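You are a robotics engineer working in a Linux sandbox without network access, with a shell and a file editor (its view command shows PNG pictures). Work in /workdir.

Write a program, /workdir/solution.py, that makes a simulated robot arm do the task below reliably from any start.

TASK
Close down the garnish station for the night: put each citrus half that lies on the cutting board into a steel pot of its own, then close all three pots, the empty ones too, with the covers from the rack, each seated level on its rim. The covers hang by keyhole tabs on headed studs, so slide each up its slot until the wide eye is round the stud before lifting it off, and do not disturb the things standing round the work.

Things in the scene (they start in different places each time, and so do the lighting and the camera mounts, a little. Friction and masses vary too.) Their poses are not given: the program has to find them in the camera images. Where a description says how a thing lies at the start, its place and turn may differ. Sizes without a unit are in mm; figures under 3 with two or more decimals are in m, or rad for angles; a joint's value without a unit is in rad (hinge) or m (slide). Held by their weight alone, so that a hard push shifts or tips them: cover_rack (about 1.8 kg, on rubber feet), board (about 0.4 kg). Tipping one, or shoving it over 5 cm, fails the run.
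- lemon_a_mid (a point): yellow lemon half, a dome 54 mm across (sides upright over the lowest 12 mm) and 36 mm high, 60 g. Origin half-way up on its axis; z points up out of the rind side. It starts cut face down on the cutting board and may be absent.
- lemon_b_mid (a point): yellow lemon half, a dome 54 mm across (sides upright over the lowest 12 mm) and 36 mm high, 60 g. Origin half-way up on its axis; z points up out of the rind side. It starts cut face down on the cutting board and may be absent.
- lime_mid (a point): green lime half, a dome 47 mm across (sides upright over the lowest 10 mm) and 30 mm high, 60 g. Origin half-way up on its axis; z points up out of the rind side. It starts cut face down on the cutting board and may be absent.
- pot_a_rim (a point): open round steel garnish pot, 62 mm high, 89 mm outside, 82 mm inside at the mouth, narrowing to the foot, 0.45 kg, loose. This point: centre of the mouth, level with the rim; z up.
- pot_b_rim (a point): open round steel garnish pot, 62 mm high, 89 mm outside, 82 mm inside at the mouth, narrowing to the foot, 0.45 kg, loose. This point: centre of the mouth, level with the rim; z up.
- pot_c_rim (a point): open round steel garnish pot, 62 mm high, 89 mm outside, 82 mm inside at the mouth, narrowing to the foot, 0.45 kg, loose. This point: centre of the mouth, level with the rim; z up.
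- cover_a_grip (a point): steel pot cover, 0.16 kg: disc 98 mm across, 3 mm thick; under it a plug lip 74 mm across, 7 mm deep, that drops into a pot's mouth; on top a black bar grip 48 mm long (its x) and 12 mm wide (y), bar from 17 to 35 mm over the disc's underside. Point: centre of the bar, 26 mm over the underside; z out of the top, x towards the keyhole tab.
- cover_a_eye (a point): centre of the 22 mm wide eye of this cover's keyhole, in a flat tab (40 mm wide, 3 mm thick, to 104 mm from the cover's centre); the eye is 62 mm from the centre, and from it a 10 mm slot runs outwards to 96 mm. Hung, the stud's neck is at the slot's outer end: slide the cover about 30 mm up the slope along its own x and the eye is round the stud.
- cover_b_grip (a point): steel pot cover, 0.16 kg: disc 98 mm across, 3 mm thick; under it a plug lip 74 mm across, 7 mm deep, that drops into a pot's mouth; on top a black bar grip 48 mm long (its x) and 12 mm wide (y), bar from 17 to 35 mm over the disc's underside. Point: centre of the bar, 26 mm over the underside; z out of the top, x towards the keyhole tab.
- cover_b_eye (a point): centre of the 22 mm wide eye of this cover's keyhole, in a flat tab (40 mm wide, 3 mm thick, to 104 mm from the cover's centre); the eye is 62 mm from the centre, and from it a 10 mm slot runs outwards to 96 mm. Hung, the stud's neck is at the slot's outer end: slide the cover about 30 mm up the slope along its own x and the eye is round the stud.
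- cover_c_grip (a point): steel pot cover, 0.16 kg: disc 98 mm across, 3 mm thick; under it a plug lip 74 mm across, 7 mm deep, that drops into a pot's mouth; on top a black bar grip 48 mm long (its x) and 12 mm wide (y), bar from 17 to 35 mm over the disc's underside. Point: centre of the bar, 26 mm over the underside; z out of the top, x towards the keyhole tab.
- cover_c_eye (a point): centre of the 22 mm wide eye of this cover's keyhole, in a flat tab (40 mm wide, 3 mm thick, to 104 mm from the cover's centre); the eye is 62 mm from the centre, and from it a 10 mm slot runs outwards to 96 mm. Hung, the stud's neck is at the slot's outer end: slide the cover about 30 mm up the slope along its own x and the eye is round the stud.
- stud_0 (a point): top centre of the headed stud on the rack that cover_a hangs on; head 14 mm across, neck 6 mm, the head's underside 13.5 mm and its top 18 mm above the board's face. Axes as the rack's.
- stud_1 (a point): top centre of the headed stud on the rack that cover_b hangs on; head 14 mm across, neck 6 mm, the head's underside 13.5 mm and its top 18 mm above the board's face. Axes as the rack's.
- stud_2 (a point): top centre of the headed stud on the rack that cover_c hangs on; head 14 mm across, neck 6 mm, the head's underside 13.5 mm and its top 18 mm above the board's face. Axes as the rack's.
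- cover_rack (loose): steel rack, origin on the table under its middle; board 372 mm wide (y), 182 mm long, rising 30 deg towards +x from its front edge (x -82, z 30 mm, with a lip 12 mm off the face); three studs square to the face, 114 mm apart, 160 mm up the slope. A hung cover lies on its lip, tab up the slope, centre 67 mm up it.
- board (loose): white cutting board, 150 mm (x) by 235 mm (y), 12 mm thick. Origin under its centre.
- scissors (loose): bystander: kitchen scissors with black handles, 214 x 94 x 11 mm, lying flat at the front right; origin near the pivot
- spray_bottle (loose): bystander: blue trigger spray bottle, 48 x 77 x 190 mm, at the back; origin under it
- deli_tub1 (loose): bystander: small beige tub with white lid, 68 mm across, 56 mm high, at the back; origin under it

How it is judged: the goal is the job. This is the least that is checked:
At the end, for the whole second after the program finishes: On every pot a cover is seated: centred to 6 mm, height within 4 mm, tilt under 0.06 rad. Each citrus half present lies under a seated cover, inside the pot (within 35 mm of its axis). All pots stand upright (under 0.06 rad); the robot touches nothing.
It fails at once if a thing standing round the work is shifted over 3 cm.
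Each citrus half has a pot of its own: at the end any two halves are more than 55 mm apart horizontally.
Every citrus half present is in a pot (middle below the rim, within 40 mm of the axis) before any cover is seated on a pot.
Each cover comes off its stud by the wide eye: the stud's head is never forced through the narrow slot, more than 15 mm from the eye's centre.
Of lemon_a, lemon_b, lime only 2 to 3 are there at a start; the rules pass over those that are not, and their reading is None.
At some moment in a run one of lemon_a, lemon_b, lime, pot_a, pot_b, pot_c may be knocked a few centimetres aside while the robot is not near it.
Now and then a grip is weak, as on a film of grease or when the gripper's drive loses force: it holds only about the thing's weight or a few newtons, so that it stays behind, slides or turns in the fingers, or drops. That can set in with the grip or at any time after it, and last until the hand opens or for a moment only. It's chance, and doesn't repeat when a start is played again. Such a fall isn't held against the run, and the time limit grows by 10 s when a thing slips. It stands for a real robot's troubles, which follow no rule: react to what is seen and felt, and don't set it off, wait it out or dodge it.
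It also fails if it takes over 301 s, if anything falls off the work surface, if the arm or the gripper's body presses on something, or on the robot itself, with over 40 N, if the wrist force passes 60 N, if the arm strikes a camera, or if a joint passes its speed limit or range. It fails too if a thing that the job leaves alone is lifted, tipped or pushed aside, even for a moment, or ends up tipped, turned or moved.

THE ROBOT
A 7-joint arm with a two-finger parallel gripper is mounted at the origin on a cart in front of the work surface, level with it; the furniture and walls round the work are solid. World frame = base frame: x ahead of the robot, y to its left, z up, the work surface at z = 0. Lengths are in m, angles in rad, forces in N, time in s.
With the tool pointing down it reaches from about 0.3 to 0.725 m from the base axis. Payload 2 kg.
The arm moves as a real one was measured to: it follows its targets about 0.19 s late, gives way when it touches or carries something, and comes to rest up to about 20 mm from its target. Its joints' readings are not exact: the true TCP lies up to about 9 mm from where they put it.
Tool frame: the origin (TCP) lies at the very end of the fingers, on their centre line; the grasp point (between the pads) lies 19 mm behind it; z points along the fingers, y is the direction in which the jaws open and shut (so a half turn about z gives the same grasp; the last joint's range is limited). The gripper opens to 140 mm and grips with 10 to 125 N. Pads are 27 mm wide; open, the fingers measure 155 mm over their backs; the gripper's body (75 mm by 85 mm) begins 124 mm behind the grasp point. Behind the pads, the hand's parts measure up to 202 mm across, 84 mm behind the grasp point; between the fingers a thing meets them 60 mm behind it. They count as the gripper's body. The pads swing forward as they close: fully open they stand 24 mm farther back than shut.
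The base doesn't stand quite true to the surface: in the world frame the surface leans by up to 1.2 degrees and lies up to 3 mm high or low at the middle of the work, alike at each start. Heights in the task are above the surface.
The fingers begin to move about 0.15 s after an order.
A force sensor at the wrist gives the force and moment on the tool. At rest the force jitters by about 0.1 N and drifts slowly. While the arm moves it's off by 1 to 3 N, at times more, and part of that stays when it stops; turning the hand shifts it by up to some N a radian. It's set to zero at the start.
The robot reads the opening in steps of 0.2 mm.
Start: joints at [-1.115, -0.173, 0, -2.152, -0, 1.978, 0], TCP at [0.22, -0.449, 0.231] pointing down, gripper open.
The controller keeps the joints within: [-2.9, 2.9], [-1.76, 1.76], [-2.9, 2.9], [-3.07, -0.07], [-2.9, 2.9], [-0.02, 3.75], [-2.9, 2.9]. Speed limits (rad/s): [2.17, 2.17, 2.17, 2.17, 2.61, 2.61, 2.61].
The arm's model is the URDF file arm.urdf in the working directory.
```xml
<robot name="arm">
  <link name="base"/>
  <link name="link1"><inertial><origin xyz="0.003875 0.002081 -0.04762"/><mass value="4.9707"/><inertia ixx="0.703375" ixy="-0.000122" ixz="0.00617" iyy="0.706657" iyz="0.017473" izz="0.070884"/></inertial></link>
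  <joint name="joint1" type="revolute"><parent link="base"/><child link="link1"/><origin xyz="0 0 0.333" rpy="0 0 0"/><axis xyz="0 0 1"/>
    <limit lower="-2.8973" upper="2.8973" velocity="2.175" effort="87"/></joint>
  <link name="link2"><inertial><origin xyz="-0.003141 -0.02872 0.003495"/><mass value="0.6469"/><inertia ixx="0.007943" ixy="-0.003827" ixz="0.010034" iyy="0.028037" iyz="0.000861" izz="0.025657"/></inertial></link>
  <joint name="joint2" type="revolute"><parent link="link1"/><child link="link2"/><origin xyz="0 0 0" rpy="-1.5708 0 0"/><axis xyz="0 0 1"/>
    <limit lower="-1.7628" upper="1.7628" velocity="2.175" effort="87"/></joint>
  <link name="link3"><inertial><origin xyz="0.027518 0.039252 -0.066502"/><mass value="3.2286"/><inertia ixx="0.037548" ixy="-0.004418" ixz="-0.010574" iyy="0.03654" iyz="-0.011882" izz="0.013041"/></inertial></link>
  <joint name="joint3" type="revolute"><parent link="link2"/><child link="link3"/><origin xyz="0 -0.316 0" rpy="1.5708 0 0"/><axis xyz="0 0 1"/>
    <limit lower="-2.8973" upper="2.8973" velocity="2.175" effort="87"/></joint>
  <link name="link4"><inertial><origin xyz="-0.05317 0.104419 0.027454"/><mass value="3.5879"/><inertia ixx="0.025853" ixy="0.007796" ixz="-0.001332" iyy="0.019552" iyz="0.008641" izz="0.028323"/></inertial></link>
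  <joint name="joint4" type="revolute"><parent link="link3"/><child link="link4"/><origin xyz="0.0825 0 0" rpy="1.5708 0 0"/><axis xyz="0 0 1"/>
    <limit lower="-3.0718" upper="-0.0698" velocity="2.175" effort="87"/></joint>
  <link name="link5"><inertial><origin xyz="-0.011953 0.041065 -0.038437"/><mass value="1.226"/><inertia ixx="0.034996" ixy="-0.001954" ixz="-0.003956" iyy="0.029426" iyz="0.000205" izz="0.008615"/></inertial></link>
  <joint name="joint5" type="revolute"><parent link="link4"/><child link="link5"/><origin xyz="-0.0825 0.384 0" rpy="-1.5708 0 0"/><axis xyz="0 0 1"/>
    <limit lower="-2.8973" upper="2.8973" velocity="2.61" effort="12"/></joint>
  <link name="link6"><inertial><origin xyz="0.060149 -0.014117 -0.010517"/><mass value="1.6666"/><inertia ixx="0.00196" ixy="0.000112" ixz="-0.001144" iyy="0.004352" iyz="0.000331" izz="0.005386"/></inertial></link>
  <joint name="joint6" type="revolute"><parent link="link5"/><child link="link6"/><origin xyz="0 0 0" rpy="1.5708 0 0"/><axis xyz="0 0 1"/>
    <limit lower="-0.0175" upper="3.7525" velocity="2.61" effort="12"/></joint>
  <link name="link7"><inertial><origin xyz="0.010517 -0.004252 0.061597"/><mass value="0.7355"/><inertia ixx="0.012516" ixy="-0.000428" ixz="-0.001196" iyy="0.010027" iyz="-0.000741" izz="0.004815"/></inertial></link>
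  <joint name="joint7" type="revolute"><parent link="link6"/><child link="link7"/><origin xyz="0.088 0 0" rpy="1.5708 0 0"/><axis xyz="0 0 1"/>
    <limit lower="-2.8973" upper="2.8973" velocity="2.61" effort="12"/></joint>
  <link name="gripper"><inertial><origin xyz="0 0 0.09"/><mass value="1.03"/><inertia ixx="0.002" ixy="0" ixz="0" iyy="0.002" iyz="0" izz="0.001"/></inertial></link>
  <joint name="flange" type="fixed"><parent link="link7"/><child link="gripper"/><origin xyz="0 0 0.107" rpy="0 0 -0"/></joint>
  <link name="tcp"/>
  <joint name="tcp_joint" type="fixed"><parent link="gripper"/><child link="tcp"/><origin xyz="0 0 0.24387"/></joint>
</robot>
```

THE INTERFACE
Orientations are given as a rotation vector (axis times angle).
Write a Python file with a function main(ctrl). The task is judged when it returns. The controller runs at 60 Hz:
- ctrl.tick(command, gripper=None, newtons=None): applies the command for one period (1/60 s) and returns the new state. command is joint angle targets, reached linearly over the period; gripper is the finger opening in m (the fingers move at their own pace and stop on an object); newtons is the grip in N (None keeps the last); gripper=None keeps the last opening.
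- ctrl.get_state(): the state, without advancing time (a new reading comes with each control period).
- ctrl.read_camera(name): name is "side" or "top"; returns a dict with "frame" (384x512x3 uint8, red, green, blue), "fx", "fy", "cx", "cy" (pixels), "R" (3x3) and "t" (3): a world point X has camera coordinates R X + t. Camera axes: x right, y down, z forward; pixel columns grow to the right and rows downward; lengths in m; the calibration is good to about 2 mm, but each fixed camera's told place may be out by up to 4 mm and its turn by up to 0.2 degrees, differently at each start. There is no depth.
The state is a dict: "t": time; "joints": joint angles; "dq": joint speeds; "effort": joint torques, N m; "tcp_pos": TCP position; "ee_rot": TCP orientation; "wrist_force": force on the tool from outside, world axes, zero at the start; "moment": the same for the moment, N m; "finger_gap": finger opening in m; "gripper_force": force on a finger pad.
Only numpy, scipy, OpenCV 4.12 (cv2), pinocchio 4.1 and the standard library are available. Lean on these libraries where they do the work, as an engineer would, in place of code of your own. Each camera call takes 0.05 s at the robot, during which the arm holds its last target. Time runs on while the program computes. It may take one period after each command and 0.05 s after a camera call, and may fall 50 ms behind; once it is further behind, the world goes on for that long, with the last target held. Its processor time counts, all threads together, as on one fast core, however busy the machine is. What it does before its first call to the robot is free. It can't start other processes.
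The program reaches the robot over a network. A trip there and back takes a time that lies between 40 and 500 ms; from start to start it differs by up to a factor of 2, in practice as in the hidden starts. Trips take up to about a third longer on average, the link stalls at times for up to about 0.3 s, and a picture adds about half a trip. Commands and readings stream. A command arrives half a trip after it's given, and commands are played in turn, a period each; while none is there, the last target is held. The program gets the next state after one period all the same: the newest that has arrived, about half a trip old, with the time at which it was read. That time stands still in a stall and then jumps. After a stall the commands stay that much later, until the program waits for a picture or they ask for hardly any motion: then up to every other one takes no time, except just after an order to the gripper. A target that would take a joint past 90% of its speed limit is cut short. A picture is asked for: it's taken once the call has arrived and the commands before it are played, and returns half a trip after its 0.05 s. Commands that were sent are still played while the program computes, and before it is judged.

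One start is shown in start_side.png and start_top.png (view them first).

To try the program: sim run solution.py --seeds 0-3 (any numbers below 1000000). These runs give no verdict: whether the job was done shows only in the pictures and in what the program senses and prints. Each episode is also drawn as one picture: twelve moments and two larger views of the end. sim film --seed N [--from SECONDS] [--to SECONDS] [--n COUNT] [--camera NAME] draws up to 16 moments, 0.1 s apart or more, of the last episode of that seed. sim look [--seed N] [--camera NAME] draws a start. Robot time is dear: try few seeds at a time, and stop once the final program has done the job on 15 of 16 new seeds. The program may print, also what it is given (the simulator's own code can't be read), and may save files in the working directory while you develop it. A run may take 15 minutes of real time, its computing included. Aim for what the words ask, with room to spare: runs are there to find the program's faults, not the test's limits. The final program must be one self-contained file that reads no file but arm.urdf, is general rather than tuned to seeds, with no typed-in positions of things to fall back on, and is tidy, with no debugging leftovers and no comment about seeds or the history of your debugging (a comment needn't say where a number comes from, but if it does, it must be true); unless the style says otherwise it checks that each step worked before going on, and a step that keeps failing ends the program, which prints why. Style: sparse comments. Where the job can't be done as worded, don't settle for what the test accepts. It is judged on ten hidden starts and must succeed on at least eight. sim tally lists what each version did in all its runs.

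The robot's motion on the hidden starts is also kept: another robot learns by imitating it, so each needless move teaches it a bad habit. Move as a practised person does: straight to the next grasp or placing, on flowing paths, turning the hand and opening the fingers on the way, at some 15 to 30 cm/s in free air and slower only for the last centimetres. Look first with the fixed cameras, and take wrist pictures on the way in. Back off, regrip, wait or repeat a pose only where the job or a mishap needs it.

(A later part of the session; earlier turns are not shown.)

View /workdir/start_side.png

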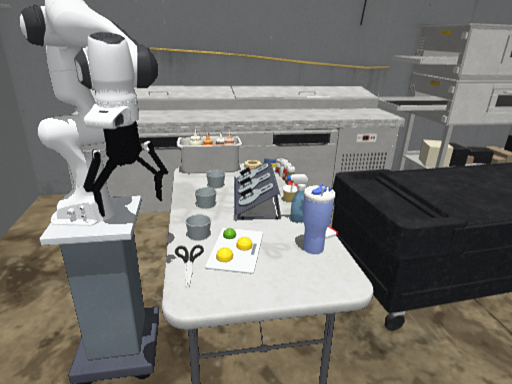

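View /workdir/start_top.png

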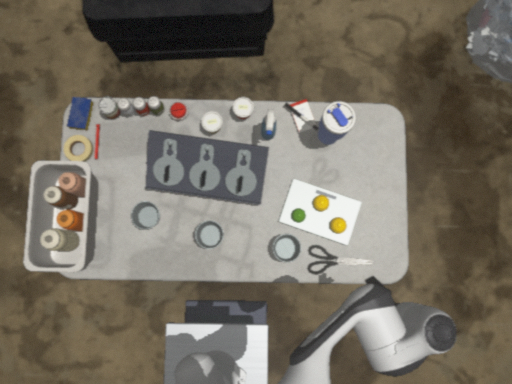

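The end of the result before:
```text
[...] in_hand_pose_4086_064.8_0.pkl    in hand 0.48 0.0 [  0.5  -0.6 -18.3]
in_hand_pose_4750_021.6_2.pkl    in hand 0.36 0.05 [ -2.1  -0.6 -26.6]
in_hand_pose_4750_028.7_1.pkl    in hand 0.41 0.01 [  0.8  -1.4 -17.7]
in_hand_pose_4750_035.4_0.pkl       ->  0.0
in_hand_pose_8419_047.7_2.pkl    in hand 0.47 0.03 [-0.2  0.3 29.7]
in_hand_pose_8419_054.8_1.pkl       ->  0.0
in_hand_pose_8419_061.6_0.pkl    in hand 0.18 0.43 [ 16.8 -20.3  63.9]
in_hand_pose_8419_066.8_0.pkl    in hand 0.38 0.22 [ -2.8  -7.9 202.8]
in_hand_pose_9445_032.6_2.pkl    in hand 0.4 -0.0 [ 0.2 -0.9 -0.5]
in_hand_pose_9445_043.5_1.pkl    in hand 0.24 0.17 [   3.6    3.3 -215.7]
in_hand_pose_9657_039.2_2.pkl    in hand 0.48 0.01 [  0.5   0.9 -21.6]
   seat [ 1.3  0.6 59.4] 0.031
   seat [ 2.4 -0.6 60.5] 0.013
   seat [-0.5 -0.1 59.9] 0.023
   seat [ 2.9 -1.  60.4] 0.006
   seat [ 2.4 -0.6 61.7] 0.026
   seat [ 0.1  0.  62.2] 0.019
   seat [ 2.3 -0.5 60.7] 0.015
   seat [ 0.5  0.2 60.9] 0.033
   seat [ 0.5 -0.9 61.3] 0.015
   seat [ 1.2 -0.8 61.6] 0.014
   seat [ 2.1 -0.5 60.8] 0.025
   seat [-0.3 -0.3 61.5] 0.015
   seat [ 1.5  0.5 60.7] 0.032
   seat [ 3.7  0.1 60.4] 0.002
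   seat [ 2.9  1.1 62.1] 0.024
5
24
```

```bash
cd /workdir && wc -l solution.py && sed -n 1,520p solution.py
```

```bash
cd /workdir && sed -n 520,1050p solution.py
```

```bash
cd /workdir && sed -n 1050,1600p solution.py
```

```bash
cd /workdir && ls dev dev/data | head -100; cat dev/t2.py; cat dev/rec.py; cat dev/inj.py; cat dev/show.py; sim tally
```

```text
1656 solution.py
"""Close down the garnish station: citrus halves into the pots, then the covers on top.

One Kalman filter holds the poses of all things together with the errors of the cameras, the
joint readings and the table's lean. Each picture refines it by matching model outlines to edges.
"""
import itertools
from collections import Counter, namedtuple
from contextlib import suppress

import cv2
import numpy as np
import pinocchio as pin
from scipy.ndimage import convolve1d
from scipy.spatial import cKDTree
from scipy.spatial.transform import Rotation

cv2.setNumThreads(1)

MM = 1e-3
DT = 1 / 60
X, Y, Z = np.eye(3)

POT_HEIGHT, POT_RADIUS, MOUTH_RADIUS = 62 * MM, 44.5 * MM, 41 * MM
BOARD_THICKNESS = 12 * MM
CITRUS_SIZES = {"lemon": (27 * MM, 12 * MM, 36 * MM), "lime": (23.5 * MM, 10 * MM, 30 * MM)}
BAR_CENTRE, BAR_WIDTH = np.array([0, 0, 26 * MM]), 12 * MM
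EYE_X, LIP_DEPTH, COVER_WEIGHT = 62 * MM, 7 * MM, 1.6
STUD_X, STUD_SPACING, HUNG_X = 160 * MM, 114 * MM, 67 * MM
REACH = (0.27, 0.79)
PLAN_STEP = 4 * MM
PLAN_X, PLAN_Y = np.arange(0.22, 0.84, PLAN_STEP), np.arange(-0.56, 0.56, PLAN_STEP)


class Failure(Exception):
    """The job cannot be finished."""


class Mishap(Exception):
    """A step went wrong in a way that looking and trying again may put right."""


# ---------------------------------------------------------------- geometry

def pose(position=(0, 0, 0), yaw=0.0, pitch=0.0, roll=0.0):
    return pin.SE3(pin.rpy.rpyToMatrix(roll, pitch, yaw), np.array(position, float))


def placed(frame, points):
    return points @ frame.rotation.T + frame.translation


def shifted(frame, offset):
    return pin.SE3(frame.rotation, frame.translation + offset)


def yaw_of(frame):
    return np.arctan2(frame.rotation[1, 0], frame.rotation[0, 0])


def wrapped(angle):
    return (angle + np.pi) % (2 * np.pi) - np.pi


def grid(*axes):
    return np.stack(np.meshgrid(*axes, indexing="ij"), -1).reshape(-1, len(axes))


def ring(radius, z, count=32):
    angle = np.arange(count) * 2 * np.pi / count
    return np.c_[radius * np.cos(angle), radius * np.sin(angle), np.full(count, z)]


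def box_mm(xs, ys, zs):
    return grid(xs, ys, zs) * MM


def dome(radius, upright, height):
    rings = [ring(radius * np.cos(a), upright + (height - upright) * np.sin(a), 20)
             for a in np.linspace(0, 1.4, 6)]
    return np.vstack([ring(radius, 0, 20)] + rings)


# Solids are convex, given by their corners. A cover's origin is the middle of its underside.
RACK_FACE = pose((-82 * MM, 0, 30 * MM), pitch=-np.pi / 6)
RACK_BOARD = box_mm((0, 182), (-186, 186), (0,))
POT = np.r_[ring(POT_RADIUS, POT_HEIGHT), ring(36 * MM, 0)]
PLATE = [ring(49 * MM, 3 * MM, 48),
         np.array([(x, s * y, 3) for x, y in ((30, 20.5), (94, 20.5), (101, 18), (104, 12)) for s in (-1, 1)]) * MM]
EYE = [ring(10.5 * MM, 3 * MM, 16) + EYE_X * X]
BAR = [box_mm((-22.5, 22.5), (-4.5, 4.5), (21.5, 34))]
POSTS = [box_mm((x - 3, x + 3), (-3, 3), (5, 22)) for x in (-19, 19)]
RACK_CLOUD = np.r_[box_mm(np.linspace(0, 182, 16), np.linspace(-186, 186, 32), (0,)),
                   box_mm((0,), np.linspace(-186, 186, 48), (12,)),
                   box_mm((160,), (-114, 0, 114), (18,))]
WRIST = np.r_[ring(48 * MM, -236 * MM, 12), ring(55 * MM, -420 * MM, 12)]
WRIST_HANDLE = placed(pose(yaw=np.pi / 4), box_mm((0, 60, 95), (-42, 0, 42), (-290, -245)))
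WRIST_CAP = [ring(33 * MM, -427.5 * MM)]


def pad_setback(gap):
    """How far the finger tips stand behind the TCP at this opening."""
    return 0.09986 - np.sqrt(0.1 ** 2 - (gap / 2 - 5.36 * MM) ** 2)


def hand_solids(gap):
    """The black parts of the gripper in the tool frame."""
    def slab(corners, half_width):
        corners = np.asarray(corners, float)
        return np.vstack([np.insert(corners, 0, x, 1) for x in (-half_width, half_width)]) * MM

    def link(start, end, half_width):
        octagon = ring(6, 0, 8)[:, :2]
        return slab(np.r_[start + octagon, end + octagon], half_width)

    y, z = gap / 2 / MM, -pad_setback(gap) / MM
    swing = np.arcsin((y - 5.36) / 100) + 0.022
    elbow = (30.6 + 16.5 * np.sin(swing) + 21.5 * np.cos(swing),
             -178.4 + 16.5 * np.cos(swing) - 21.5 * np.sin(swing))
    heel, knuckle = (y + 7.4, z - 72), (y + 24.8, z - 78.5)
    finger = [slab(grid((y, y + 7.3), (z - 0.5, z - 65)), 13.3),
              slab(grid((y + 4, y + 12.4), (z - 36.5, z - 75)), 13.3),
              link(heel, knuckle, 12.2), link((12.5, -171.9), heel, 13.3), link(elbow, knuckle, 12.2)]
    palm = slab([(s * a, b) for s in (-1, 1)
                 for a, b in ((36, -200), (41.5, -176.6), (16.2, -146.6))], 17.1)
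    barrel = np.r_[ring(37.3, -244, 24), ring(37.3, -199, 24)] * MM
    return finger + [part * (1, -1, 1) for part in finger] + [palm, barrel]


def hand_cloud(gap):
    """Points on the outside of the hand and wrist, in the tool frame."""
    y, z = gap / 2 / MM, -pad_setback(gap) / MM
    bends = np.array([(y + 5, z), (y + 12, z - 60), (y + 30, z - 75), (66, -165), (42, -200)])
    profile = np.vstack([np.linspace(a, b, 7) for a, b in itertools.pairwise(bends)])
    fingers = np.array([(x, s * a, b) for a, b in profile for x in (-13, 0, 13) for s in (-1, 1)])
    return np.vstack([fingers * MM, ring(48 * MM, -0.236, 12), WRIST_HANDLE])


class Kinematics:
    def __init__(self):
        self.model = pin.buildModelFromUrdf("arm.urdf")
        self.data = self.model.createData()
        self.tcp, self.flange = self.model.getFrameId("tcp"), self.model.getFrameId("gripper")

    def forward(self, q):
        pin.framesForwardKinematics(self.model, self.data, q)
        return self.data.oMf[self.tcp].copy()

    def jacobian(self, q, frame=None, axes=pin.LOCAL_WORLD_ALIGNED):
        return pin.computeFrameJacobian(self.model, self.data, q, frame or self.tcp, axes)

    def inverse(self, target, q, steps=2):
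        """Newton steps from q; the third joint stays where it is."""
        free = [0, 1, 3, 4, 5, 6]
        q = q.copy()
        for _ in range(steps):
            now = self.forward(q)
            error = np.r_[target.translation - now.translation,
                          pin.log3(target.rotation @ now.rotation.T)]
            jac = self.jacobian(q)[:, free]
            q[free] += np.linalg.solve(jac.T @ jac + 1e-6 * np.eye(6), jac.T @ error)
        return q

    def reaches(self, target, q):
        return (np.linalg.norm(pin.log6(self.forward(q).actInv(target)).vector) < 0.002
                and np.all(q > self.model.lowerPositionLimit + 0.05)
                and np.all(q < self.model.upperPositionLimit - 0.05))

    def arm_solids(self, q):
        """Generous hulls round the links above the hand, in the world frame."""
        tool = self.forward(q)
        joints = [self.data.oMi[i] for i in (2, 4, 5, 7)]
        ball = np.vstack([ring(np.cos(a), np.sin(a), 10) for a in (-1.1, -0.4, 0.4, 1.1)])
        hulls = [np.r_[a.translation + ra * ball, b.translation + rb * ball] for a, b, ra, rb in
                 zip(joints, joints[1:], (0.11, 0.11, 0.09), (0.11, 0.1, 0.065))]
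        return hulls + [placed(tool, WRIST), placed(tool, WRIST_HANDLE)]


# ---------------------------------------------------------------- estimation

class Filter:
    """Kalman filter over small corrections to all its members."""

    def __init__(self):
        self.cov = np.zeros((0, 0))
        self.members = []

    def enrol(self, member, size):
        start = len(self.cov)
        self.cov = np.pad(self.cov, (0, size))
        self.members.append(member)
        return slice(start, start + size)

    def reset(self, slots, sigma):
        self.cov[slots, :] = self.cov[:, slots] = 0
        self.cov[slots, slots] = np.diag(np.square(sigma))

    def update(self, jac, prior, information, pull):
        """Fuse a measurement of the twist jac @ state, given in information form."""
        gain = self.cov @ jac.T @ np.linalg.inv(np.eye(6) + information @ prior)
        step = gain @ pull
        self.cov -= gain @ information @ jac @ self.cov
        self.cov = (self.cov + self.cov.T) / 2
        for member in self.members:
            member.correct(step[member.slots])


class Frame:
    """An uncertain pose relative to a parent; sigma is per axis of its own twist."""

    model_error = 0.4 * MM

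    def __init__(self, kalman, parent, local, sigma):
        self.kalman, self.slots = kalman, kalman.enrol(self, 6)
        self.attach(parent, local, sigma)

    def attach(self, parent, local, sigma):
        self.parent, self.local = parent, local
        self.kalman.reset(self.slots, sigma)

    def loosen(self, sigma, parent=None):
        parent = parent or self.parent
        self.attach(parent, parent.pose.inverse() * self.pose, sigma)

    @property
    def pose(self):
        return self.parent.pose * self.local if self.parent else self.local

    @property
    def position(self):
        return self.pose.translation.copy()

    def jacobian(self):
        jac = self.parent.jacobian() if self.parent else np.zeros((6, len(self.kalman.cov)))
        jac[:, self.slots] += self.pose.action
        return jac

    def relative_jacobian(self, other):
        return self.pose.actionInverse @ (self.jacobian() - other.jacobian())

    def put(self, at):
        self.local = self.parent.pose.inverse() * at

    def correct(self, step):
        self.local = self.local * pin.exp6(step)


class Hand(Frame):
    """The true tool frame: the joint readings plus their unknown offsets."""

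    def __init__(self, kalman, kinematics):
        self.kalman, self.kinematics = kalman, kinematics
        self.slots = kalman.enrol(self, 7)
        kalman.reset(self.slots, np.full(7, 0.007))
        self.offsets, self.readings, self.gap = np.zeros(7), np.zeros(7), 0.0

    @property
    def pose(self):
        return self.kinematics.forward(self.readings + self.offsets)

    def jacobian(self):
        jac = np.zeros((6, len(self.kalman.cov)))
        jac[:, self.slots] = self.kinematics.jacobian(self.readings + self.offsets, axes=pin.WORLD)
        return jac

    def correct(self, step):
        self.offsets = self.offsets + step

    def solids(self):
        return hand_solids(self.gap)

    def outline(self, view, at):
        if view.name == "top":
            return view.trace(at, WRIST_CAP, DARK)
        black = view.trace(at, self.solids(), BLACK)
        return pick(black, black.points[:, 2] > -0.225)


# ---------------------------------------------------------------- edges

DARK, BRIGHT, EITHER, BLACK, RIDGE, COLOURED = range(6)
BLACK_LEVELS = {"side": 55, "top": 90}
Outline = namedtuple("Outline", "points tangents kinds")
Match = namedtuple("Match", "information pull twist share")


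def pick(outline, keep):
    return Outline(*(field[keep] for field in outline))


def joined(*outlines):
    return Outline(*(np.concatenate(fields) for fields in zip(*outlines)))


def sampled(image, pixels):
    return cv2.remap(image, pixels.astype(np.float32), None, cv2.INTER_LINEAR, borderMode=cv2.BORDER_REPLICATE)


class View:
    """One picture and the camera that took it."""

    def __init__(self, name, shot, camera):
        self.name, self.camera = name, camera
        self.focal = np.array([shot["fx"], shot["fy"]])
        self.centre = np.array([shot["cx"], shot["cy"]])
        self.rgb = np.asarray(shot["frame"], np.float32)
        grey = cv2.cvtColor(self.rgb, cv2.COLOR_RGB2GRAY)
        black, white = np.percentile(grey[::3, ::3], (0.5, 92))
        self.grey = (grey - np.float32(black)) * np.float32(190 / (white - black))
        self.citrus = 200 * (self.rgb[..., 1] - self.rgb[..., 2]) / (self.rgb[..., 1] + 20)
        self.tint = 2 * cv2.GaussianBlur(self.rgb[..., 2] - self.rgb[..., 1], (0, 0), 0.9)
        self.paint([])

    def in_camera(self, points):
        return placed(self.camera.pose.inverse(), points)

    def project(self, points):
        local = self.in_camera(points)
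        return local[..., :2] / local[..., 2:] * self.focal + self.centre

    def at_height(self, pixels, z):
        eye = self.camera.pose
        flat = (np.asarray(pixels, float) - self.centre) / self.focal
        rays = np.insert(flat, 2, 1, -1) @ eye.rotation.T
        return eye.translation + rays * (z - eye.translation[2]) / rays[..., 2:]

    def plan(self, z):
        """The work area as a map on the level z; rows run along x and columns along y."""
        cells = grid(PLAN_X, PLAN_Y, (z,))
        return sampled(self.grey, self.project(cells).reshape(len(PLAN_X), len(PLAN_Y), 2))

    def hull(self, corners):
        """Corner order, outward edge normals and edge offsets of a solid's image."""
        pixels = self.project(corners)
        order = cv2.convexHull(pixels.astype(np.float32), returnPoints=False)[:, 0]
        edges = pixels[np.roll(order, -1)] - pixels[order]
        lengths = np.linalg.norm(edges, axis=1) + 1e-9
        normals = edges[:, ::-1] * (1, -1) / lengths[:, None]
        return order, lengths, normals, np.sum(normals * pixels[order], 1)

    def trace(self, at, solids, kind, behind=()):
        """Points a pixel apart on the silhouette of a union of solids."""
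        hulls = [self.hull(placed(at, solid)) for solid in (*solids, *behind)]
        points, tangents, outward, owner = [], [], [], []
        for index, (solid, (order, lengths, normals, _)) in enumerate(zip(solids, hulls)):
            run = np.r_[0, np.cumsum(lengths)]
            stops = np.arange(0.5, run[-1])
            edge = np.searchsorted(run, stops) - 1
            step = ((solid[np.roll(order, -1)] - solid[order]) / lengths[:, None])[edge]
            points.append(solid[order[edge]] + step * (stops - run[edge])[:, None])
            tangents.append(step)
            outward.append(normals[edge])
            owner.append(np.full(len(edge), index))
        points, tangents, outward, owner = map(np.concatenate, (points, tangents, outward, owner))
        probes = self.project(placed(at, points)) + outward * np.array([0.3, 2.2])[:, None, None]
        keep = np.ones(len(points), bool)
        for index, (_, _, normals, offsets) in enumerate(hulls):
            keep &= (owner == index) | ((probes @ normals.T - offsets).max(-1) > 0).all(0)
        return pick(Outline(points, tangents, np.full(len(points), kind)), keep)

    def paint(self, solids_by_owner):
        """Record for every pixel whose solid is nearest, and how near."""
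        layers = [(self.in_camera(solid.mean(0))[2], owner, solid)
                  for owner, solids in solids_by_owner for solid in solids]
        layers.sort(key=lambda layer: -layer[0])
        self.depths = np.array([np.inf] + [depth for depth, _, _ in layers])
        self.owners = np.array([0] + [id(owner) for _, owner, _ in layers])
        self.nearest = np.zeros(self.grey.shape, np.uint8)
        for label, (_, _, solid) in enumerate(layers, 1):
            corners = cv2.convexHull(np.round(self.project(solid)).astype(np.int32))
            cv2.fillConvexPoly(self.nearest, corners, label)
            cv2.polylines(self.nearest, [corners], True, label, 2)

    def in_sight(self, points, thing):
        """Which world points of a thing are not hidden by something else."""
        pixels = np.round(self.project(points)).astype(int)
        inside = np.clip(pixels, 3, np.array(self.grey.shape[::-1]) - 4)
        label = self.nearest[inside[..., 1], inside[..., 0]]
        in_front = self.in_camera(points)[..., 2] < self.depths[label] - 0.01
        return (pixels == inside).all(-1) & (in_front | (self.owners[label] == id(thing)))

    def image_of(self, points, tangents):
        pixels = self.project(points)
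        along = self.project(points + tangents) - pixels
        return pixels, along[..., ::-1] * (1, -1) / (np.linalg.norm(along, axis=-1)[..., None] + 1e-9)

    def channel(self, kinds):
        return self.citrus if COLOURED in kinds else self.grey

    def response(self, pixels, normals, kinds):
        """Strength of the expected kind of edge at each pixel; arrays are (trials, points)."""
        def at(offset, image=self.channel(kinds)):
            return sampled(image, pixels + offset * normals)

        rise = at(0.75) - at(-0.75)
        result = np.where((kinds == BRIGHT) | (kinds == COLOURED), -rise, rise)
        if EITHER in kinds:
            change = np.maximum(np.abs(rise), np.abs(at(1, self.tint) - at(-1, self.tint)) - 4)
            result = np.where(kinds == EITHER, change, result)
        if BLACK in kinds:
            blackness = np.clip((BLACK_LEVELS[self.name] - at(-1.25)) / 25, 0, 1)
            result = np.where(kinds == BLACK, rise * blackness, result)
        if RIDGE in kinds:
            result = np.where(kinds == RIDGE, 2 * (at(0) - np.maximum(at(-1.25), at(1.25))), result)
        return result

    def support(self, thing, rotations, positions):
        """Edge evidence for a thing at many trial poses: its sum, the points seen and in all."""
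        outline = thing.outline(self, thing.pose)
        if len(positions) > 300:
            outline = pick(outline, slice(None, None, 2))
        turned = np.swapaxes(rotations, -1, -2)
        points = outline.points @ turned + positions[:, None]
        pixels, normals = self.image_of(points, outline.tangents @ turned)
        along = 0.75 * normals[..., ::-1] * (1, -1)
        image = self.channel(outline.kinds)
        askew = np.abs(sampled(image, pixels + along) - sampled(image, pixels - along))
        strength = np.maximum(self.response(pixels, normals, outline.kinds) - askew, 0)
        weights = np.where(outline.kinds == BLACK, 2.5, 1)
        seen = self.in_sight(points, thing) * weights
        return (np.tanh(strength / 20) * seen).sum(1), seen.sum(1), weights.sum()

    def match(self, outline, at, prior):
        """Robust fit of the outline's twist to the edges near it."""
        points = placed(at, outline.points)
        pixels, normals = self.image_of(points, outline.tangents @ at.rotation.T)
        motions = np.concatenate([np.broadcast_to(np.eye(3)[:, None], (3, len(points), 3)),
                                  np.cross(np.eye(3)[:, None], outline.points)]) @ at.rotation.T
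        flow = np.moveaxis(self.project(points + 1e-5 * motions) - pixels, 0, -1) / 1e-5
        rows = np.einsum("nk,nkj->nj", normals, flow)

        mean_flow = flow.mean(0)
        image_cov = mean_flow @ prior @ mean_flow.T
        reach = np.clip(np.ceil(3 * np.sqrt(np.diag(image_cov))), 1, 7)
        shifts = grid(*(np.arange(-r, r + 1) for r in reach))
        scores = np.tanh(self.response(pixels + shifts[:, None], normals, outline.kinds) / 30).mean(1)
        scores -= 0.01 * np.sum(shifts @ np.linalg.inv(image_cov + 0.25 * np.eye(2)) * shifts, 1)
        twist = prior @ mean_flow.T @ np.linalg.solve(image_cov + 0.01 * np.eye(2), shifts[scores.argmax()])

        for window in (2.0, 1.5, 1.25):
            offsets = np.arange(-window, window + 0.01, 0.25)[:, None]
            strength = self.response(pixels + flow @ twist + offsets[..., None] * normals,
                                     normals, outline.kinds)
            best, peak = strength.argmax(0), strength.max(0)
            crest = np.clip(strength - 0.6 * peak, 0, None) * (np.abs(offsets - offsets[best, 0]) < 1.1)
            found = rows @ twist + (crest * offsets).sum(0) / (crest.sum(0) + 1e-9)
            trust = np.clip((peak - 8) / 20, 0, 1) * (best > 0) * (best < len(offsets) - 1)
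            for _ in range(3):
                miss = found - rows @ twist
                weighted = rows.T * trust / (1 + (miss / 0.5) ** 2) / 0.7 ** 2
                information, pull = weighted @ rows, weighted @ found
                twist = prior @ np.linalg.solve(np.eye(6) + information @ prior, pull)
        agreeing = np.sum(trust * (np.abs(miss) < 0.7))
        return Match(information, pull, twist, agreeing / len(points))


# ---------------------------------------------------------------- things

class Pot(Frame):
    cloud = np.vstack([ring(POT_RADIUS - 0.13 * depth, POT_HEIGHT - depth) for depth in (0, 0.02, 0.04)])

    def solids(self):
        return [POT]

    def outline(self, view, at):
        rim = view.trace(at, [ring((POT_RADIUS + MOUTH_RADIUS) / 2, POT_HEIGHT - 0.5 * MM)], RIDGE)
        eye = at.actInv(view.camera.position)
        if view.name == "top":
            mouth = view.trace(at, [ring(MOUTH_RADIUS, POT_HEIGHT)], DARK)
            edge = view.trace(at, [ring(POT_RADIUS, POT_HEIGHT)], BRIGHT)
            floor = view.trace(at, [ring(33 * MM, 4 * MM)], BRIGHT)

            def slant(outline):
                return outline.points[:, :2] @ eye[:2] / np.hypot(*outline.points[:, :2].T) / eye[2]
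            return joined(pick(mouth, slant(mouth) < 0.07), pick(rim, slant(rim) > 0.07),
                          pick(edge, slant(edge) > 0.17), pick(floor, slant(floor) < 0.07))
        wall = view.trace(at, [POT], DARK)
        mouth = view.trace(at, [ring(MOUTH_RADIUS, POT_HEIGHT - 2 * MM)], DARK)
        return joined(pick(wall, np.abs(wall.points[:, 2] - 36 * MM) < 20 * MM), rim,
                      pick(mouth, mouth.points[:, :2] @ eye[:2] < -0.01))


class Citrus(Frame):
    model_error = 1.2 * MM

    def __init__(self, kind, *frame):
        super().__init__(*frame)
        self.kind, self.rested = kind, self.local
        self.pot, self.seen_in_pot = None, False
        self.radius, _, self.height = CITRUS_SIZES[kind]
        self.cloud = dome(*CITRUS_SIZES[kind])
        self.rind = dome(*np.subtract(CITRUS_SIZES[kind], (3.3 * MM, 0, 2 * MM)))

    @property
    def middle(self):
        return self.pose.act(self.height / 2 * Z)

    def solids(self):
        return [self.cloud]

    def outline(self, view, at):
        return view.trace(at, [self.rind], COLOURED)


class Cover(Frame):
    cloud = np.vstack([ring(49 * MM, MM), ring(37 * MM, -LIP_DEPTH, 24), ring(20 * MM, 3 * MM, 12),
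                       box_mm(np.linspace(50, 104, 6), (-20, -7, 7, 20), (1,)),
                       box_mm(np.linspace(-24, 24, 6), (-6, 6), (20, 35))])

    def __init__(self, *frame):
        super().__init__(*frame)
        self.pot, self.on_rack = None, True

    def solids(self):
        return PLATE + BAR

    def outline(self, view, at):
        plate = view.trace(at, PLATE, BRIGHT if self.on_rack else EITHER, behind=BAR)
        bar = view.trace(at, BAR + POSTS, BLACK)
        if view.name == "top":
            return joined(plate, bar, view.trace(at, EYE, DARK if self.on_rack else EITHER))
```

```text
            return joined(plate, bar, view.trace(at, EYE, DARK if self.on_rack else EITHER))
        return joined(plate, bar)


# ---------------------------------------------------------------- scene

KNOCK_RANGE = 0.15

# Standard deviations along and about a thing's own axes.
FIXED = np.zeros(6)
SLIDES = np.array([4 * MM, 4 * MM, 0, 0, 0, 0])
HANGS = np.array([0.5 * MM, 1 * MM, 0.2 * MM, 0, 0, 0.01])
GRIPPED = np.array([3 * MM, 0.1 * MM, 3 * MM, 0, 0.06, 0])
RESTS = np.array([4 * MM, 4 * MM, 2 * MM, 0.01, 0.01, 0.05])
FREE = np.array([4 * MM, 4 * MM, 5 * MM, 0.1, 0.1, 0.1])


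def likeness(plan, half_size, layers):
    """Normalised correlation of the map with a drawing made of (solid, grey) layers."""
    half = np.round(np.array(half_size) / PLAN_STEP).astype(int)
    drawing = np.full(2 * half + 1, 170, np.uint8)
    for solid, grey in layers:
        corners = np.round((solid[:, 1::-1] / PLAN_STEP + half[::-1]) * 16).astype(np.int32)
        cv2.fillConvexPoly(drawing, cv2.convexHull(corners), grey, cv2.LINE_AA, 4)
    scores = cv2.matchTemplate(plan, drawing.astype(np.float32), cv2.TM_CCOEFF_NORMED)
    return np.pad(scores, [(h, h) for h in half])


def blobs(mask, least_area):
    """The pixels of each large enough patch of the mask."""
    count, labels, stats, _ = cv2.connectedComponentsWithStats(mask.astype(np.uint8))
    patches = []
    for label in np.nonzero(stats[1:, cv2.CC_STAT_AREA] >= least_area)[0] + 1:
        left, top, width, height, _ = stats[label]
        patches.append(np.argwhere(labels[top:top + height, left:left + width] == label)[:, ::-1] + (left, top))
    return patches


def citrus_patches(view):
    """(kind, centre pixel) of every patch with the colour of lemon or lime."""
    red, green, blue = np.moveaxis(view.rgb, -1, 0)
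    patches = blobs((green - blue > 25) & (blue < 0.65 * green) & (red < 1.35 * green), 35)
    return [("lemon" if np.mean((red - 0.85 * green)[patch[:, 1], patch[:, 0]]) > 0 else "lime", patch.mean(0))
            for patch in patches]


def within_reach(point):
    return REACH[0] < np.hypot(point[0], point[1]) < REACH[1]


def flat_distance(a, b):
    return np.linalg.norm((a - b)[..., :2], axis=-1)


def tilt_of(frame):
    return np.arccos(np.clip(frame.rotation[2, 2], -1, 1))


class Scene:
    def __init__(self, kinematics):
        self.kinematics = kinematics
        self.kalman = Filter()
        self.hand = Hand(self.kalman, kinematics)
        self.surface = Frame(self.kalman, None, pose((0.5, 0, 0)), [0, 0, 2 * MM, 0.012, 0.012, 0])
        self.cameras, self.views, self.last_views = {}, {}, {}
        self.rack = self.face = self.scissors = self.bystanders = self.border = None
        self.pots, self.citrus, self.covers = [], [], []
        self.lost = set()

    @property
    def things(self):
        return [thing for thing in (*self.pots, *self.citrus, *self.covers) if thing not in self.lost]

    @property
    def studs(self):
        return placed(self.face.pose, grid((STUD_X,), np.array([-1, 0, 1]) * STUD_SPACING, (0,)))

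    def citrus_in(self, pot):
        return next((half for half in self.citrus if half.pot is pot), None)

    def cover_on(self, pot):
        return next((cover for cover in self.covers if cover.pot is pot), None)

    def see(self, shots, joints, gap):
        """Take in new pictures and use the hand in them to refine the calibration."""
        self.hand.readings, self.hand.gap = joints, gap
        self.views = {}
        for name, shot in shots.items():
            if name not in self.cameras:
                told = pin.SE3(np.array(shot["R"], float), np.array(shot["t"], float)).inverse()
                self.cameras[name] = Frame(self.kalman, None, told, [2.3 * MM] * 3 + [0.002] * 3)
            self.views[name] = View(name, shot, self.cameras[name])
        self.last_views.update(self.views)
        self.repaint()
        self.observe(self.hand, 0.5)

    def repaint(self):
        solids = []
        for thing in (self.hand, *self.things):
            at = thing.pose
            solids.append((thing, [placed(at, solid) for solid in thing.solids()]))
        arm = (self.hand, self.kinematics.arm_solids(self.hand.readings))
        for name, view in self.views.items():
            view.paint(solids + [arm] if name == "top" else solids)

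    def match(self, view, thing, prior):
        at = thing.pose
        outline = thing.outline(view, at)
        outline = pick(outline, view.in_sight(placed(at, outline.points), thing))
        return view.match(outline, at, prior) if len(outline.points) >= 15 else None

    def observe(self, thing, least_share=0.3):
        """Fuse the thing's edges into the filter; returns in how many views they were found."""
        found = 0
        for name in sorted(self.views, reverse=True):
            view = self.views[name]
            jac = thing.relative_jacobian(view.camera)
            prior = jac @ self.kalman.cov @ jac.T + np.diag([thing.model_error ** 2] * 3 + [0.003 ** 2] * 3)
            match = self.match(view, thing, prior)
            if match and match.share >= least_share and match.twist @ np.linalg.solve(prior, match.twist) < 30:
                self.kalman.update(jac, prior, match.information, match.pull)
                found += 1
        return found

    def fit(self, thing, sigma, rounds=2):
        """Move a thing onto its edges in all views at once, leaving the calibration alone."""
        prior = np.diag(np.square(sigma))
        for _ in range(rounds):
            matches = [match for view in self.views.values() if (match := self.match(view, thing, prior))]
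            information = sum((match.information for match in matches), np.zeros((6, 6)))
            pull = sum((match.pull for match in matches), np.zeros(6))
            thing.correct(prior @ np.linalg.solve(np.eye(6) + information @ prior, pull))
        return self.support(thing)

    def supports(self, thing, rotations, positions, least_seen=0.4):
        """Mean edge evidence, up to 1, for each trial pose; hidden outline counts little."""
        total, seen, whole = map(sum, zip(*(view.support(thing, rotations, positions)
                                            for view in self.views.values())))
        return total / np.maximum(seen, least_seen * whole)

    def support(self, thing, least_seen=0.4):
        return self.supports(thing, thing.pose.rotation, thing.position[None], least_seen)[0]

    def visible_share(self, thing, name):
        view, at = self.views[name], thing.pose
        return view.in_sight(placed(at, thing.outline(view, at).points), thing).mean()

    def on_surface(self, point, height=0.0, yaw=0.0):
        x, y, _ = self.surface.pose.actInv(np.array(point, float))
        return pose((x, y, height), yaw)

    # ---- the first look

    def survey(self):
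        self.survey_rack()
        self.survey_citrus()
        self.survey_pots()
        self.survey_bystanders()

    def survey_rack(self):
        plan = self.views["top"].plan(0.09)
        hung = [pose((HUNG_X, k * STUD_SPACING, LIP_DEPTH)) for k in (-1, 0, 1)]
        trials = []
        for yaw in np.arange(-0.6, 0.61, 0.06):
            face = pose(yaw=yaw) * RACK_FACE
            layers = [(placed(face, RACK_BOARD), 60)]
            for solids, grey in ((PLATE, 140), (BAR, 10)):
                layers += [(placed(face * slot, solid), grey) for slot in hung for solid in solids]
            scores = likeness(plan, (0.12, 0.22), layers)
            row, column = np.unravel_index(scores.argmax(), scores.shape)
            trials.append((scores.max(), PLAN_X[row], PLAN_Y[column], yaw))
        _, x, y, yaw = max(trials)
        self.rack = Frame(self.kalman, self.surface, self.on_surface((x, y, 0), yaw=yaw),
                          [5 * MM, 5 * MM, 0, 0, 0, 0.03])
        self.face = Frame(self.kalman, self.rack, RACK_FACE, FIXED)
        self.covers = [Cover(self.kalman, self.face, slot, HANGS) for slot in hung]
        self.repaint()
        if not all(self.observe(self.covers[index], 0.5) for index in (1, 0, 2)):
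            raise Mishap("the rack with its three covers was not found")

    def survey_citrus(self):
        top = self.views["top"]
        for kind, pixel in citrus_patches(top):
            point = top.at_height(pixel, BOARD_THICKNESS + CITRUS_SIZES[kind][1])
            if within_reach(point):
                local = self.on_surface(point, BOARD_THICKNESS)
                self.citrus.append(Citrus(kind, self.kalman, self.surface, local, SLIDES))
        self.repaint()
        self.citrus = [half for half in self.citrus if self.observe(half, 0.4)]
        if not 2 <= len(self.citrus) <= 3:
            raise Mishap(f"{len(self.citrus)} citrus halves were seen on the board, not two or three")

    def survey_pots(self):
        scores = likeness(self.views["top"].plan(POT_HEIGHT), (0.056, 0.056),
                          [(ring(POT_RADIUS, 0), 70), (ring(30 * MM, 0), 170)])
        peaks = np.argwhere(scores == cv2.dilate(scores, np.ones((11, 11), np.uint8)))
        trial = Pot(self.kalman, self.surface, pose(), FIXED)
        found = []
        for row, column in sorted(peaks, key=lambda cell: -scores[tuple(cell)]):
            point = np.array([PLAN_X[row], PLAN_Y[column], 0])
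            x, y, _ = self.rack.pose.actInv(point)
            off_rack = x < -0.11 or x < 0.11 and abs(y) > 0.21
            if within_reach(point) and off_rack and len(found) < 8:
                trial.local = self.on_surface(point)
                found.append(self.best_place(trial, 20 * MM))
        for support, at in sorted(found, key=lambda entry: -entry[0]):
            apart = all(flat_distance(at.translation, pot.position) > 1.9 * POT_RADIUS for pot in self.pots)
            if apart and support > 0.2 and len(self.pots) < 3:
                self.pots.append(Pot(self.kalman, self.surface, self.on_surface(at.translation), SLIDES))
        self.repaint()
        if len(self.pots) < 3 or not all(self.observe(pot) for pot in self.pots):
            raise Mishap("the three pots were not found")

    def survey_bystanders(self):
        """Points to keep clear of: the tall blue things, the black scissors, the work's left end."""
        top = self.views["top"]
        blue = cv2.erode((top.rgb[..., 2] > 1.35 * top.rgb[..., 0] + 8).astype(np.uint8), np.ones((2, 2)))
        feet = top.at_height(np.argwhere(blue)[::6, ::-1], 0.08) * (1, 1, 0)
        black = top.at_height(np.argwhere((top.grey < 45) & (top.nearest == 0))[::3, ::-1], 0.01)
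        self.scissors = black[np.array([within_reach(point) for point in black], bool)]
        self.bystanders = np.vstack([self.scissors] + [feet + z * Z for z in np.arange(0.03, 0.26, 0.04)])
        left = max(placed(self.face.pose, RACK_BOARD)[:, 1].max(),
                   max(pot.position[1] for pot in self.pots) + POT_RADIUS)
        self.border = grid(np.arange(*REACH, 0.01), (left + 0.025,), (POT_HEIGHT,))

    # ---- keeping track

    def best_place(self, pot, radius):
        """(support, pose) of the likeliest place near its last one where a pot may stand."""
        rotation, centre = pot.pose.rotation, pot.position
        others = [other.position for other in self.pots if other is not pot]
        for reach, step in ((radius, 5 * MM), (4.5 * MM, 1.5 * MM)):
            steps = np.arange(-(reach // step), reach // step + 1) * step
            offsets = grid(steps, steps, (0,))
            positions = centre + offsets[np.linalg.norm(offsets, axis=1) <= reach] @ rotation.T
            free = np.ones(len(positions), bool)
            for other in others:
                free &= flat_distance(positions, other) > 1.9 * POT_RADIUS
            supports = self.supports(pot, rotation, positions, 0.75) * free
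            centre = positions[supports.argmax()]
        return supports.max(), pin.SE3(rotation, centre)

    def seems_moved(self, pot):
        """Whether the pictures speak against a pot standing where it stood."""
        here = self.support(pot)
        if here < 0.3: print('   moved?', list(self.views), round(here,2))
        return here < 0.1 or here < 0.6 and self.best_place(pot, 0.06 if here < 0.35 else 0.01)[0] > here + 0.18

    def find_pot(self, pot, least_support=0.3):
        """Measure afresh where a pot stands; this needs a clear view from above."""
        before = pot.local
        support, at = self.best_place(pot, KNOCK_RANGE)
        pot.put(at)
        print('   find pot', round(support,2), round(self.visible_share(pot, "top"),2), np.round((pot.local.translation-before.translation)*1e3))
        if support < least_support or self.visible_share(pot, "top") < 0.7:
            pot.local = before
            return False
        pot.attach(self.surface, self.on_surface(at.translation), SLIDES)
        self.repaint()
        return self.observe(pot) > 0

    def pot_under(self, pixel):
        point = self.views["top"].at_height(pixel, 0.025)
        return next((pot for pot in self.pots if flat_distance(point, pot.position) < 32 * MM), None)

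    def stow(self, half, pot):
        half.pot = pot
        half.attach(pot, pose(4 * MM * Z), FIXED)

    def lose(self, thing):
        thing.loosen(FIXED, self.surface)
        thing.pot = None
        self.lost.add(thing)

    def find_citrus(self, half):
        """Look for a half anywhere, lying any way up."""
        top = self.views["top"]
        others = [other.middle for other in self.citrus if other is not half and other not in self.lost]
        turns = np.array([pose(yaw=yaw, pitch=pitch).rotation for pitch in (0, np.pi, 0.6, 2.2)
                          for yaw in (np.arange(8) * np.pi / 4 if pitch % np.pi else (0,))])
        for kind, pixel in citrus_patches(top):
            if kind != half.kind or any(np.linalg.norm(top.project(other) - pixel) < 8 for other in others):
                continue
            if pot := self.pot_under(pixel):
                if self.citrus_in(pot):
                    continue
                self.stow(half, pot)
                half.seen_in_pot = True
                return True
            heights = np.arange(half.height / 2 - 4 * MM, 0.14, 3 * MM)
            ray = np.array([top.at_height(pixel, z) for z in heights])
            if not within_reach(ray[0]):
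                continue
            rotations, middles = np.tile(turns, (len(ray), 1, 1)), np.repeat(ray, len(turns), 0)
            positions = middles - rotations[:, :, 2] * half.height / 2
            half.put(pin.SE3(np.eye(3), positions[0]))
            best = np.argmax(self.supports(half, rotations, positions)
                             - middles[:, 2] - 0.04 * (rotations[:, 2, 2] < 0.9))
            half.put(pin.SE3(rotations[best], positions[best]))
            support = self.fit(half, FREE)
            print('   find citrus', round(support,2), np.round(half.middle*1e3), round(tilt_of(half.pose),2))
            if support > 0.4 and self.visible_share(half, "top") > 0.7:
                half.loosen(FREE / 2)
                return True
        return False

    def review(self):
        """Use a top picture to follow knocked things and to check what is in the pots."""
        for pot in [] if self.lost else self.pots:
            if cover := self.cover_on(pot):
                if self.visible_share(cover, "top") > 0.7 and self.support(cover) < 0.3:
                    self.follow_closed_pot(cover)
            elif self.visible_share(pot, "top") > 0.8 and self.seems_moved(pot):
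                self.find_pot(pot, 0.4)
        top = self.views["top"]
        filled = [self.pot_under(pixel) for _, pixel in citrus_patches(top)]
        for half in self.citrus:
            if half.pot and half.pot in filled:
                half.seen_in_pot = True
            elif half.parent is self.surface and half not in self.lost:
                if self.visible_share(half, "top") > 0.9 and self.support(half) < 0.4:
                    before = half.local
                    if not self.find_citrus(half):
                        half.local = before

    def in_hand_pose(self, cover):
        """Where a cover may have sagged to in the fingers, and by how much that fits better."""
        before, start, here = cover.local, cover.pose, self.support(cover, 0.8)
        if here > 0.5:
            return before, 0.0
        slips = grid(np.arange(-21, 19, 3) * MM, np.arange(-21, 1, 3) * MM, np.arange(-0.14, 0.95, 0.07))
        rotations = start.rotation @ Rotation.from_rotvec(np.outer(slips[:, 2], Y)).as_matrix()
        bars = placed(start, BAR_CENTRE + np.outer(slips[:, 0], X) + np.outer(slips[:, 1], Z))
        positions = bars - rotations @ BAR_CENTRE
        best = self.supports(cover, rotations, positions, 0.8).argmax()
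        cover.put(pin.SE3(rotations[best], positions[best]))
        self.fit(cover, GRIPPED)
        found, gain, cover.local = cover.local, self.support(cover, 0.8) - here, before
        print('   in hand', round(here,2), round(gain,2), np.round(pin.log6(before.actInv(found)).vector[[0,2,4]]*1e3,1))
        return found, gain

    def stud_through(self, cover):
        """The foot of the stud that stands in this cover's keyhole, if one does."""
        for foot in self.studs:
            x, y, z = cover.pose.actInv(foot)
            if 48 * MM < x < 102 * MM and abs(y) < 12 * MM and z > -16 * MM:
                return foot
        return None

    def fit_on_stud(self, cover, stud):
        """Put a cover where it is seen along its slot; returns the support for that."""
        across = self.face.pose.actInv(stud)[1]
        slots = grid(HUNG_X + np.arange(0, 40, 2) * MM, (across,), (LIP_DEPTH,))
        cover.on_rack = True
        cover.put(self.face.pose * pose(slots[0]))
        best = self.supports(cover, self.face.pose.rotation, placed(self.face.pose, slots)).argmax()
        cover.put(self.face.pose * pose(slots[best]))
        support = self.fit(cover, HANGS + (2 * MM, 0, MM, 0, 0, 0))
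        print('   on stud', round(support,2), np.round(self.face.pose.actInv(cover.position)*1e3,1))
        return support

    def find_on_stud(self, cover):
        before = cover.local
        hanging = [self.stud_through(other) for other in self.covers if other is not cover]
        for stud in self.studs:
            if not any(foot is not None and np.allclose(foot, stud) for foot in hanging):
                if self.fit_on_stud(cover, stud) > 0.6:
                    return True
        cover.local = before
        return False

    def bar_sightings(self, cover):
        """(pixel, yaw) of the dark straight streaks near the cover that are no other cover's bar."""
        top = self.views["top"]
        surround = cv2.morphologyEx(top.grey, cv2.MORPH_CLOSE, np.ones((7, 7), np.uint8))
        open_view = top.owners[top.nearest] != id(self.hand)
        known = [top.project(other.pose.act(BAR_CENTRE)) for other in self.covers
                 if other is not cover and other not in self.lost]
        for ratio in (0.35, 0.55):
            for patch in blobs((top.grey < ratio * surround) & (top.grey < BLACK_LEVELS["top"]) & open_view, 15):
                pixel = patch.mean(0)
                (width, length), axes = np.linalg.eigh(np.cov(patch.T))
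                centre = top.at_height(pixel, 0.07)
                if (width < 3.5 and 7 < length < 36 and flat_distance(centre, cover.position) < 0.25
                        and np.all(flat_distance(self.scissors, top.at_height(pixel, 0.01)) > 6 * MM)
                        and all(np.linalg.norm(pixel - other) > 4 for other in known)):
                    known.append(pixel)
                    dx, dy, _ = top.at_height(pixel + axes[:, 1], 0.07) - centre
                    yield pixel, np.arctan2(dy, dx)

    def find_cover(self, cover):
        """Look for a cover lying right way up near its last place, starting from its black bar."""
        top, before = self.views["top"], cover.local
        cover.on_rack = False
        leans = np.arange(-0.72, 0.73, 0.18)
        trials = []
        for pixel, yaw in list(self.bar_sightings(cover)):
            ray = np.array([top.at_height(pixel, z) for z in np.arange(0.024, 0.15, 0.006)])
            for heading in (yaw, yaw + np.pi):
                turns = Rotation.from_euler("xyz", grid(leans, leans, (heading,))).as_matrix()
                rotations = np.tile(turns, (len(ray), 1, 1))
                positions = np.repeat(ray, len(turns), 0) - rotations @ BAR_CENTRE
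                above_table = positions[:, 2] + (rotations[:, 2] @ cover.cloud.T).min(1) > -0.012
                rotations, positions = rotations[above_table], positions[above_table]
                cover.put(pose(ray[len(ray) // 2], heading))
                supports = self.supports(cover, rotations, positions, 0.9)
                trials += [(supports[i], pin.SE3(rotations[i], positions[i])) for i in np.argsort(-supports)[:4]]
        fits = [(0, before)]
        for _, at in sorted(trials, key=lambda trial: -trial[0])[:6]:
            cover.put(at)
            self.fit(cover, FREE, 3)
            fits.append((self.support(cover, 0.9) - 0.1 * self.cuts_a_pot(cover), cover.local))
        cover.local = max(fits, key=lambda entry: entry[0])[1]
        support = self.lay_flat(cover) if trials else 0
        print('   find cover', len(trials), np.round([f[0] for f in fits],2), np.round(cover.position*1e3), np.round(pin.rpy.matrixToRpy(cover.pose.rotation),2), round(self.visible_share(cover, "top"),2))
        if support < 0.45 or self.visible_share(cover, "top") < 0.55:
            cover.local = before
            return False
        return True

    def cuts_a_pot(self, cover):
        points = placed(cover.pose, cover.cloud)
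        low = points[points[:, 2] < POT_HEIGHT - 0.02]
        return any(np.any(np.abs(flat_distance(low, pot.position) - 30 * MM) < 3 * MM) for pot in self.pots)

    def lay_flat(self, cover):
        """Prefer a pose square to the table or the rack if it fits about as well; returns the support."""
        before, bar, support = cover.local, cover.pose.act(BAR_CENTRE), self.support(cover)
        for base in (self.surface.pose, self.face.pose):
            local = base.actInv(cover.pose)
            if tilt_of(local) < 0.25:
                rotation = (base * pose(yaw=yaw_of(local))).rotation
                cover.put(pin.SE3(rotation, bar - rotation @ BAR_CENTRE))
                flat = self.fit(cover, RESTS, 3)
                print('   flat', round(flat,2))
                if flat > support - 0.04:
                    return flat
                cover.local = before
        return support

    def follow_closed_pot(self, cover):
        """Find a knocked pot by the cover that went with it."""
        pot, top = cover.pot, self.views["top"]
        fits = [(0.5, cover.pose)]
        for pixel, yaw in list(self.bar_sightings(cover)):
            for heading in (yaw, yaw + np.pi):
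                bar = top.at_height(pixel, pot.position[2] + POT_HEIGHT + BAR_CENTRE[2])
                cover.put(self.surface.pose * self.on_surface(bar, POT_HEIGHT, heading))
                fits.append((self.fit(cover, RESTS * (1, 1, 0, 0, 0, 1)), cover.pose))
        support, at = max(fits, key=lambda entry: entry[0])
        print('   follow closed', round(support,2), np.round((at.translation-pot.position)*1e3))
        if flat_distance(at.translation, pot.position) > 15 * MM:
            pot.local = self.on_surface(at.translation)
        cover.put(at)

    def check_seat(self, cover):
        """Whether a cover that was set down is seen seated on its pot."""
        pot, cover.on_rack = cover.pot, False
        cover.loosen(FIXED, self.surface)
        support = self.fit(cover, RESTS, 3)
        print('   final', round(support,2))
        return (support > 0.4 or self.find_cover(cover)) and self.seat_of(cover) is pot

    def seat_of(self, cover):
        """The pot on which a cover lies seated, if it does."""
        pot = min((pot for pot in self.pots if self.cover_on(pot) in (None, cover)),
                  key=lambda pot: flat_distance(pot.position, cover.position))
        local = pot.pose.actInv(cover.pose)
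        offset, rise = np.linalg.norm(local.translation[:2]), local.translation[2] - POT_HEIGHT
        print('   seat', np.round(local.translation*1e3,1), round(tilt_of(local),3))
        if not (-4.5 * MM < rise < 2 * MM and tilt_of(local) < 0.06):
            return None
        # A level cover at rim height far off its pot's last place has been knocked along with it.
        if 15 * MM < offset < KNOCK_RANGE:
            pot.local = self.on_surface(cover.position)
            return pot
        return pot if offset < 5.5 * MM else None

    def seat(self, cover, pot):
        cover.pot = pot
        cover.loosen(FIXED, pot)


# ---------------------------------------------------------------- motion

Leg = namedtuple("Leg", "goal speed")
FAST, BRISK, SLOW = 0.27, 0.14, 0.05
JOINT_PACE = 1.3
TOUCH, PRESS, BUMP = 6.0, 9.0, 11.0

# The arm's impedance servo and friction, identified from its logged joint torques.
JOINT_STIFFNESS, JOINT_DAMPING = np.diag([40, 30, 50, 25, 35, 25, 10.0]), np.diag([4, 6, 5, 5, 3, 2, 1.0])
FLANGE_STIFFNESS, FLANGE_DAMPING = np.diag([400.0] * 3 + [15] * 3), np.diag([37.0] * 3 + [2] * 3)
DRY_FRICTION = np.array([0.75, 0.94, 0.0, 0.83, 0.83, 0.61, 0.365])
WET_FRICTION = np.array([1.6, 1.9, 0.0, 1.15, 0.6, 0.6, 0.35])
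ROTOR_INERTIA = np.array([0.2, 0.3, 0.0, 0.12, 0.07, 0.03, 0.05])
TORQUE_BIAS = np.array([0.045, -0.66, 0.0, 0.245, 0.07, 0.22, -0.02])
SAG_AT_TCP, SAG_AT_FLANGE = 2.05, 0.8


def between(start, end, share):
    turn = pin.log3(end.rotation @ start.rotation.T)
    return pin.SE3(pin.exp3(share * turn) @ start.rotation,
                   start.translation + share * (end.translation - start.translation))


class Arm:
    """Follows smooth tool paths, feeding forward what the soft servo would otherwise miss."""

    def __init__(self, ctrl, kinematics, hand):
        self.ctrl, self.kinematics, self.hand = ctrl, kinematics, hand
        self.state = ctrl.get_state()
        self.q = self.readings
        self.rubbing = np.zeros(7)
        self.payload = 0.0
        self.opening, self.newtons = None, None

    @property
    def readings(self):
        return np.array(self.state["joints"], float)

    @property
    def gap(self):
        return float(self.state["finger_gap"])

    @property
    def force(self):
        return np.array(self.state["wrist_force"], float)

    @property
    def gripping(self):
```

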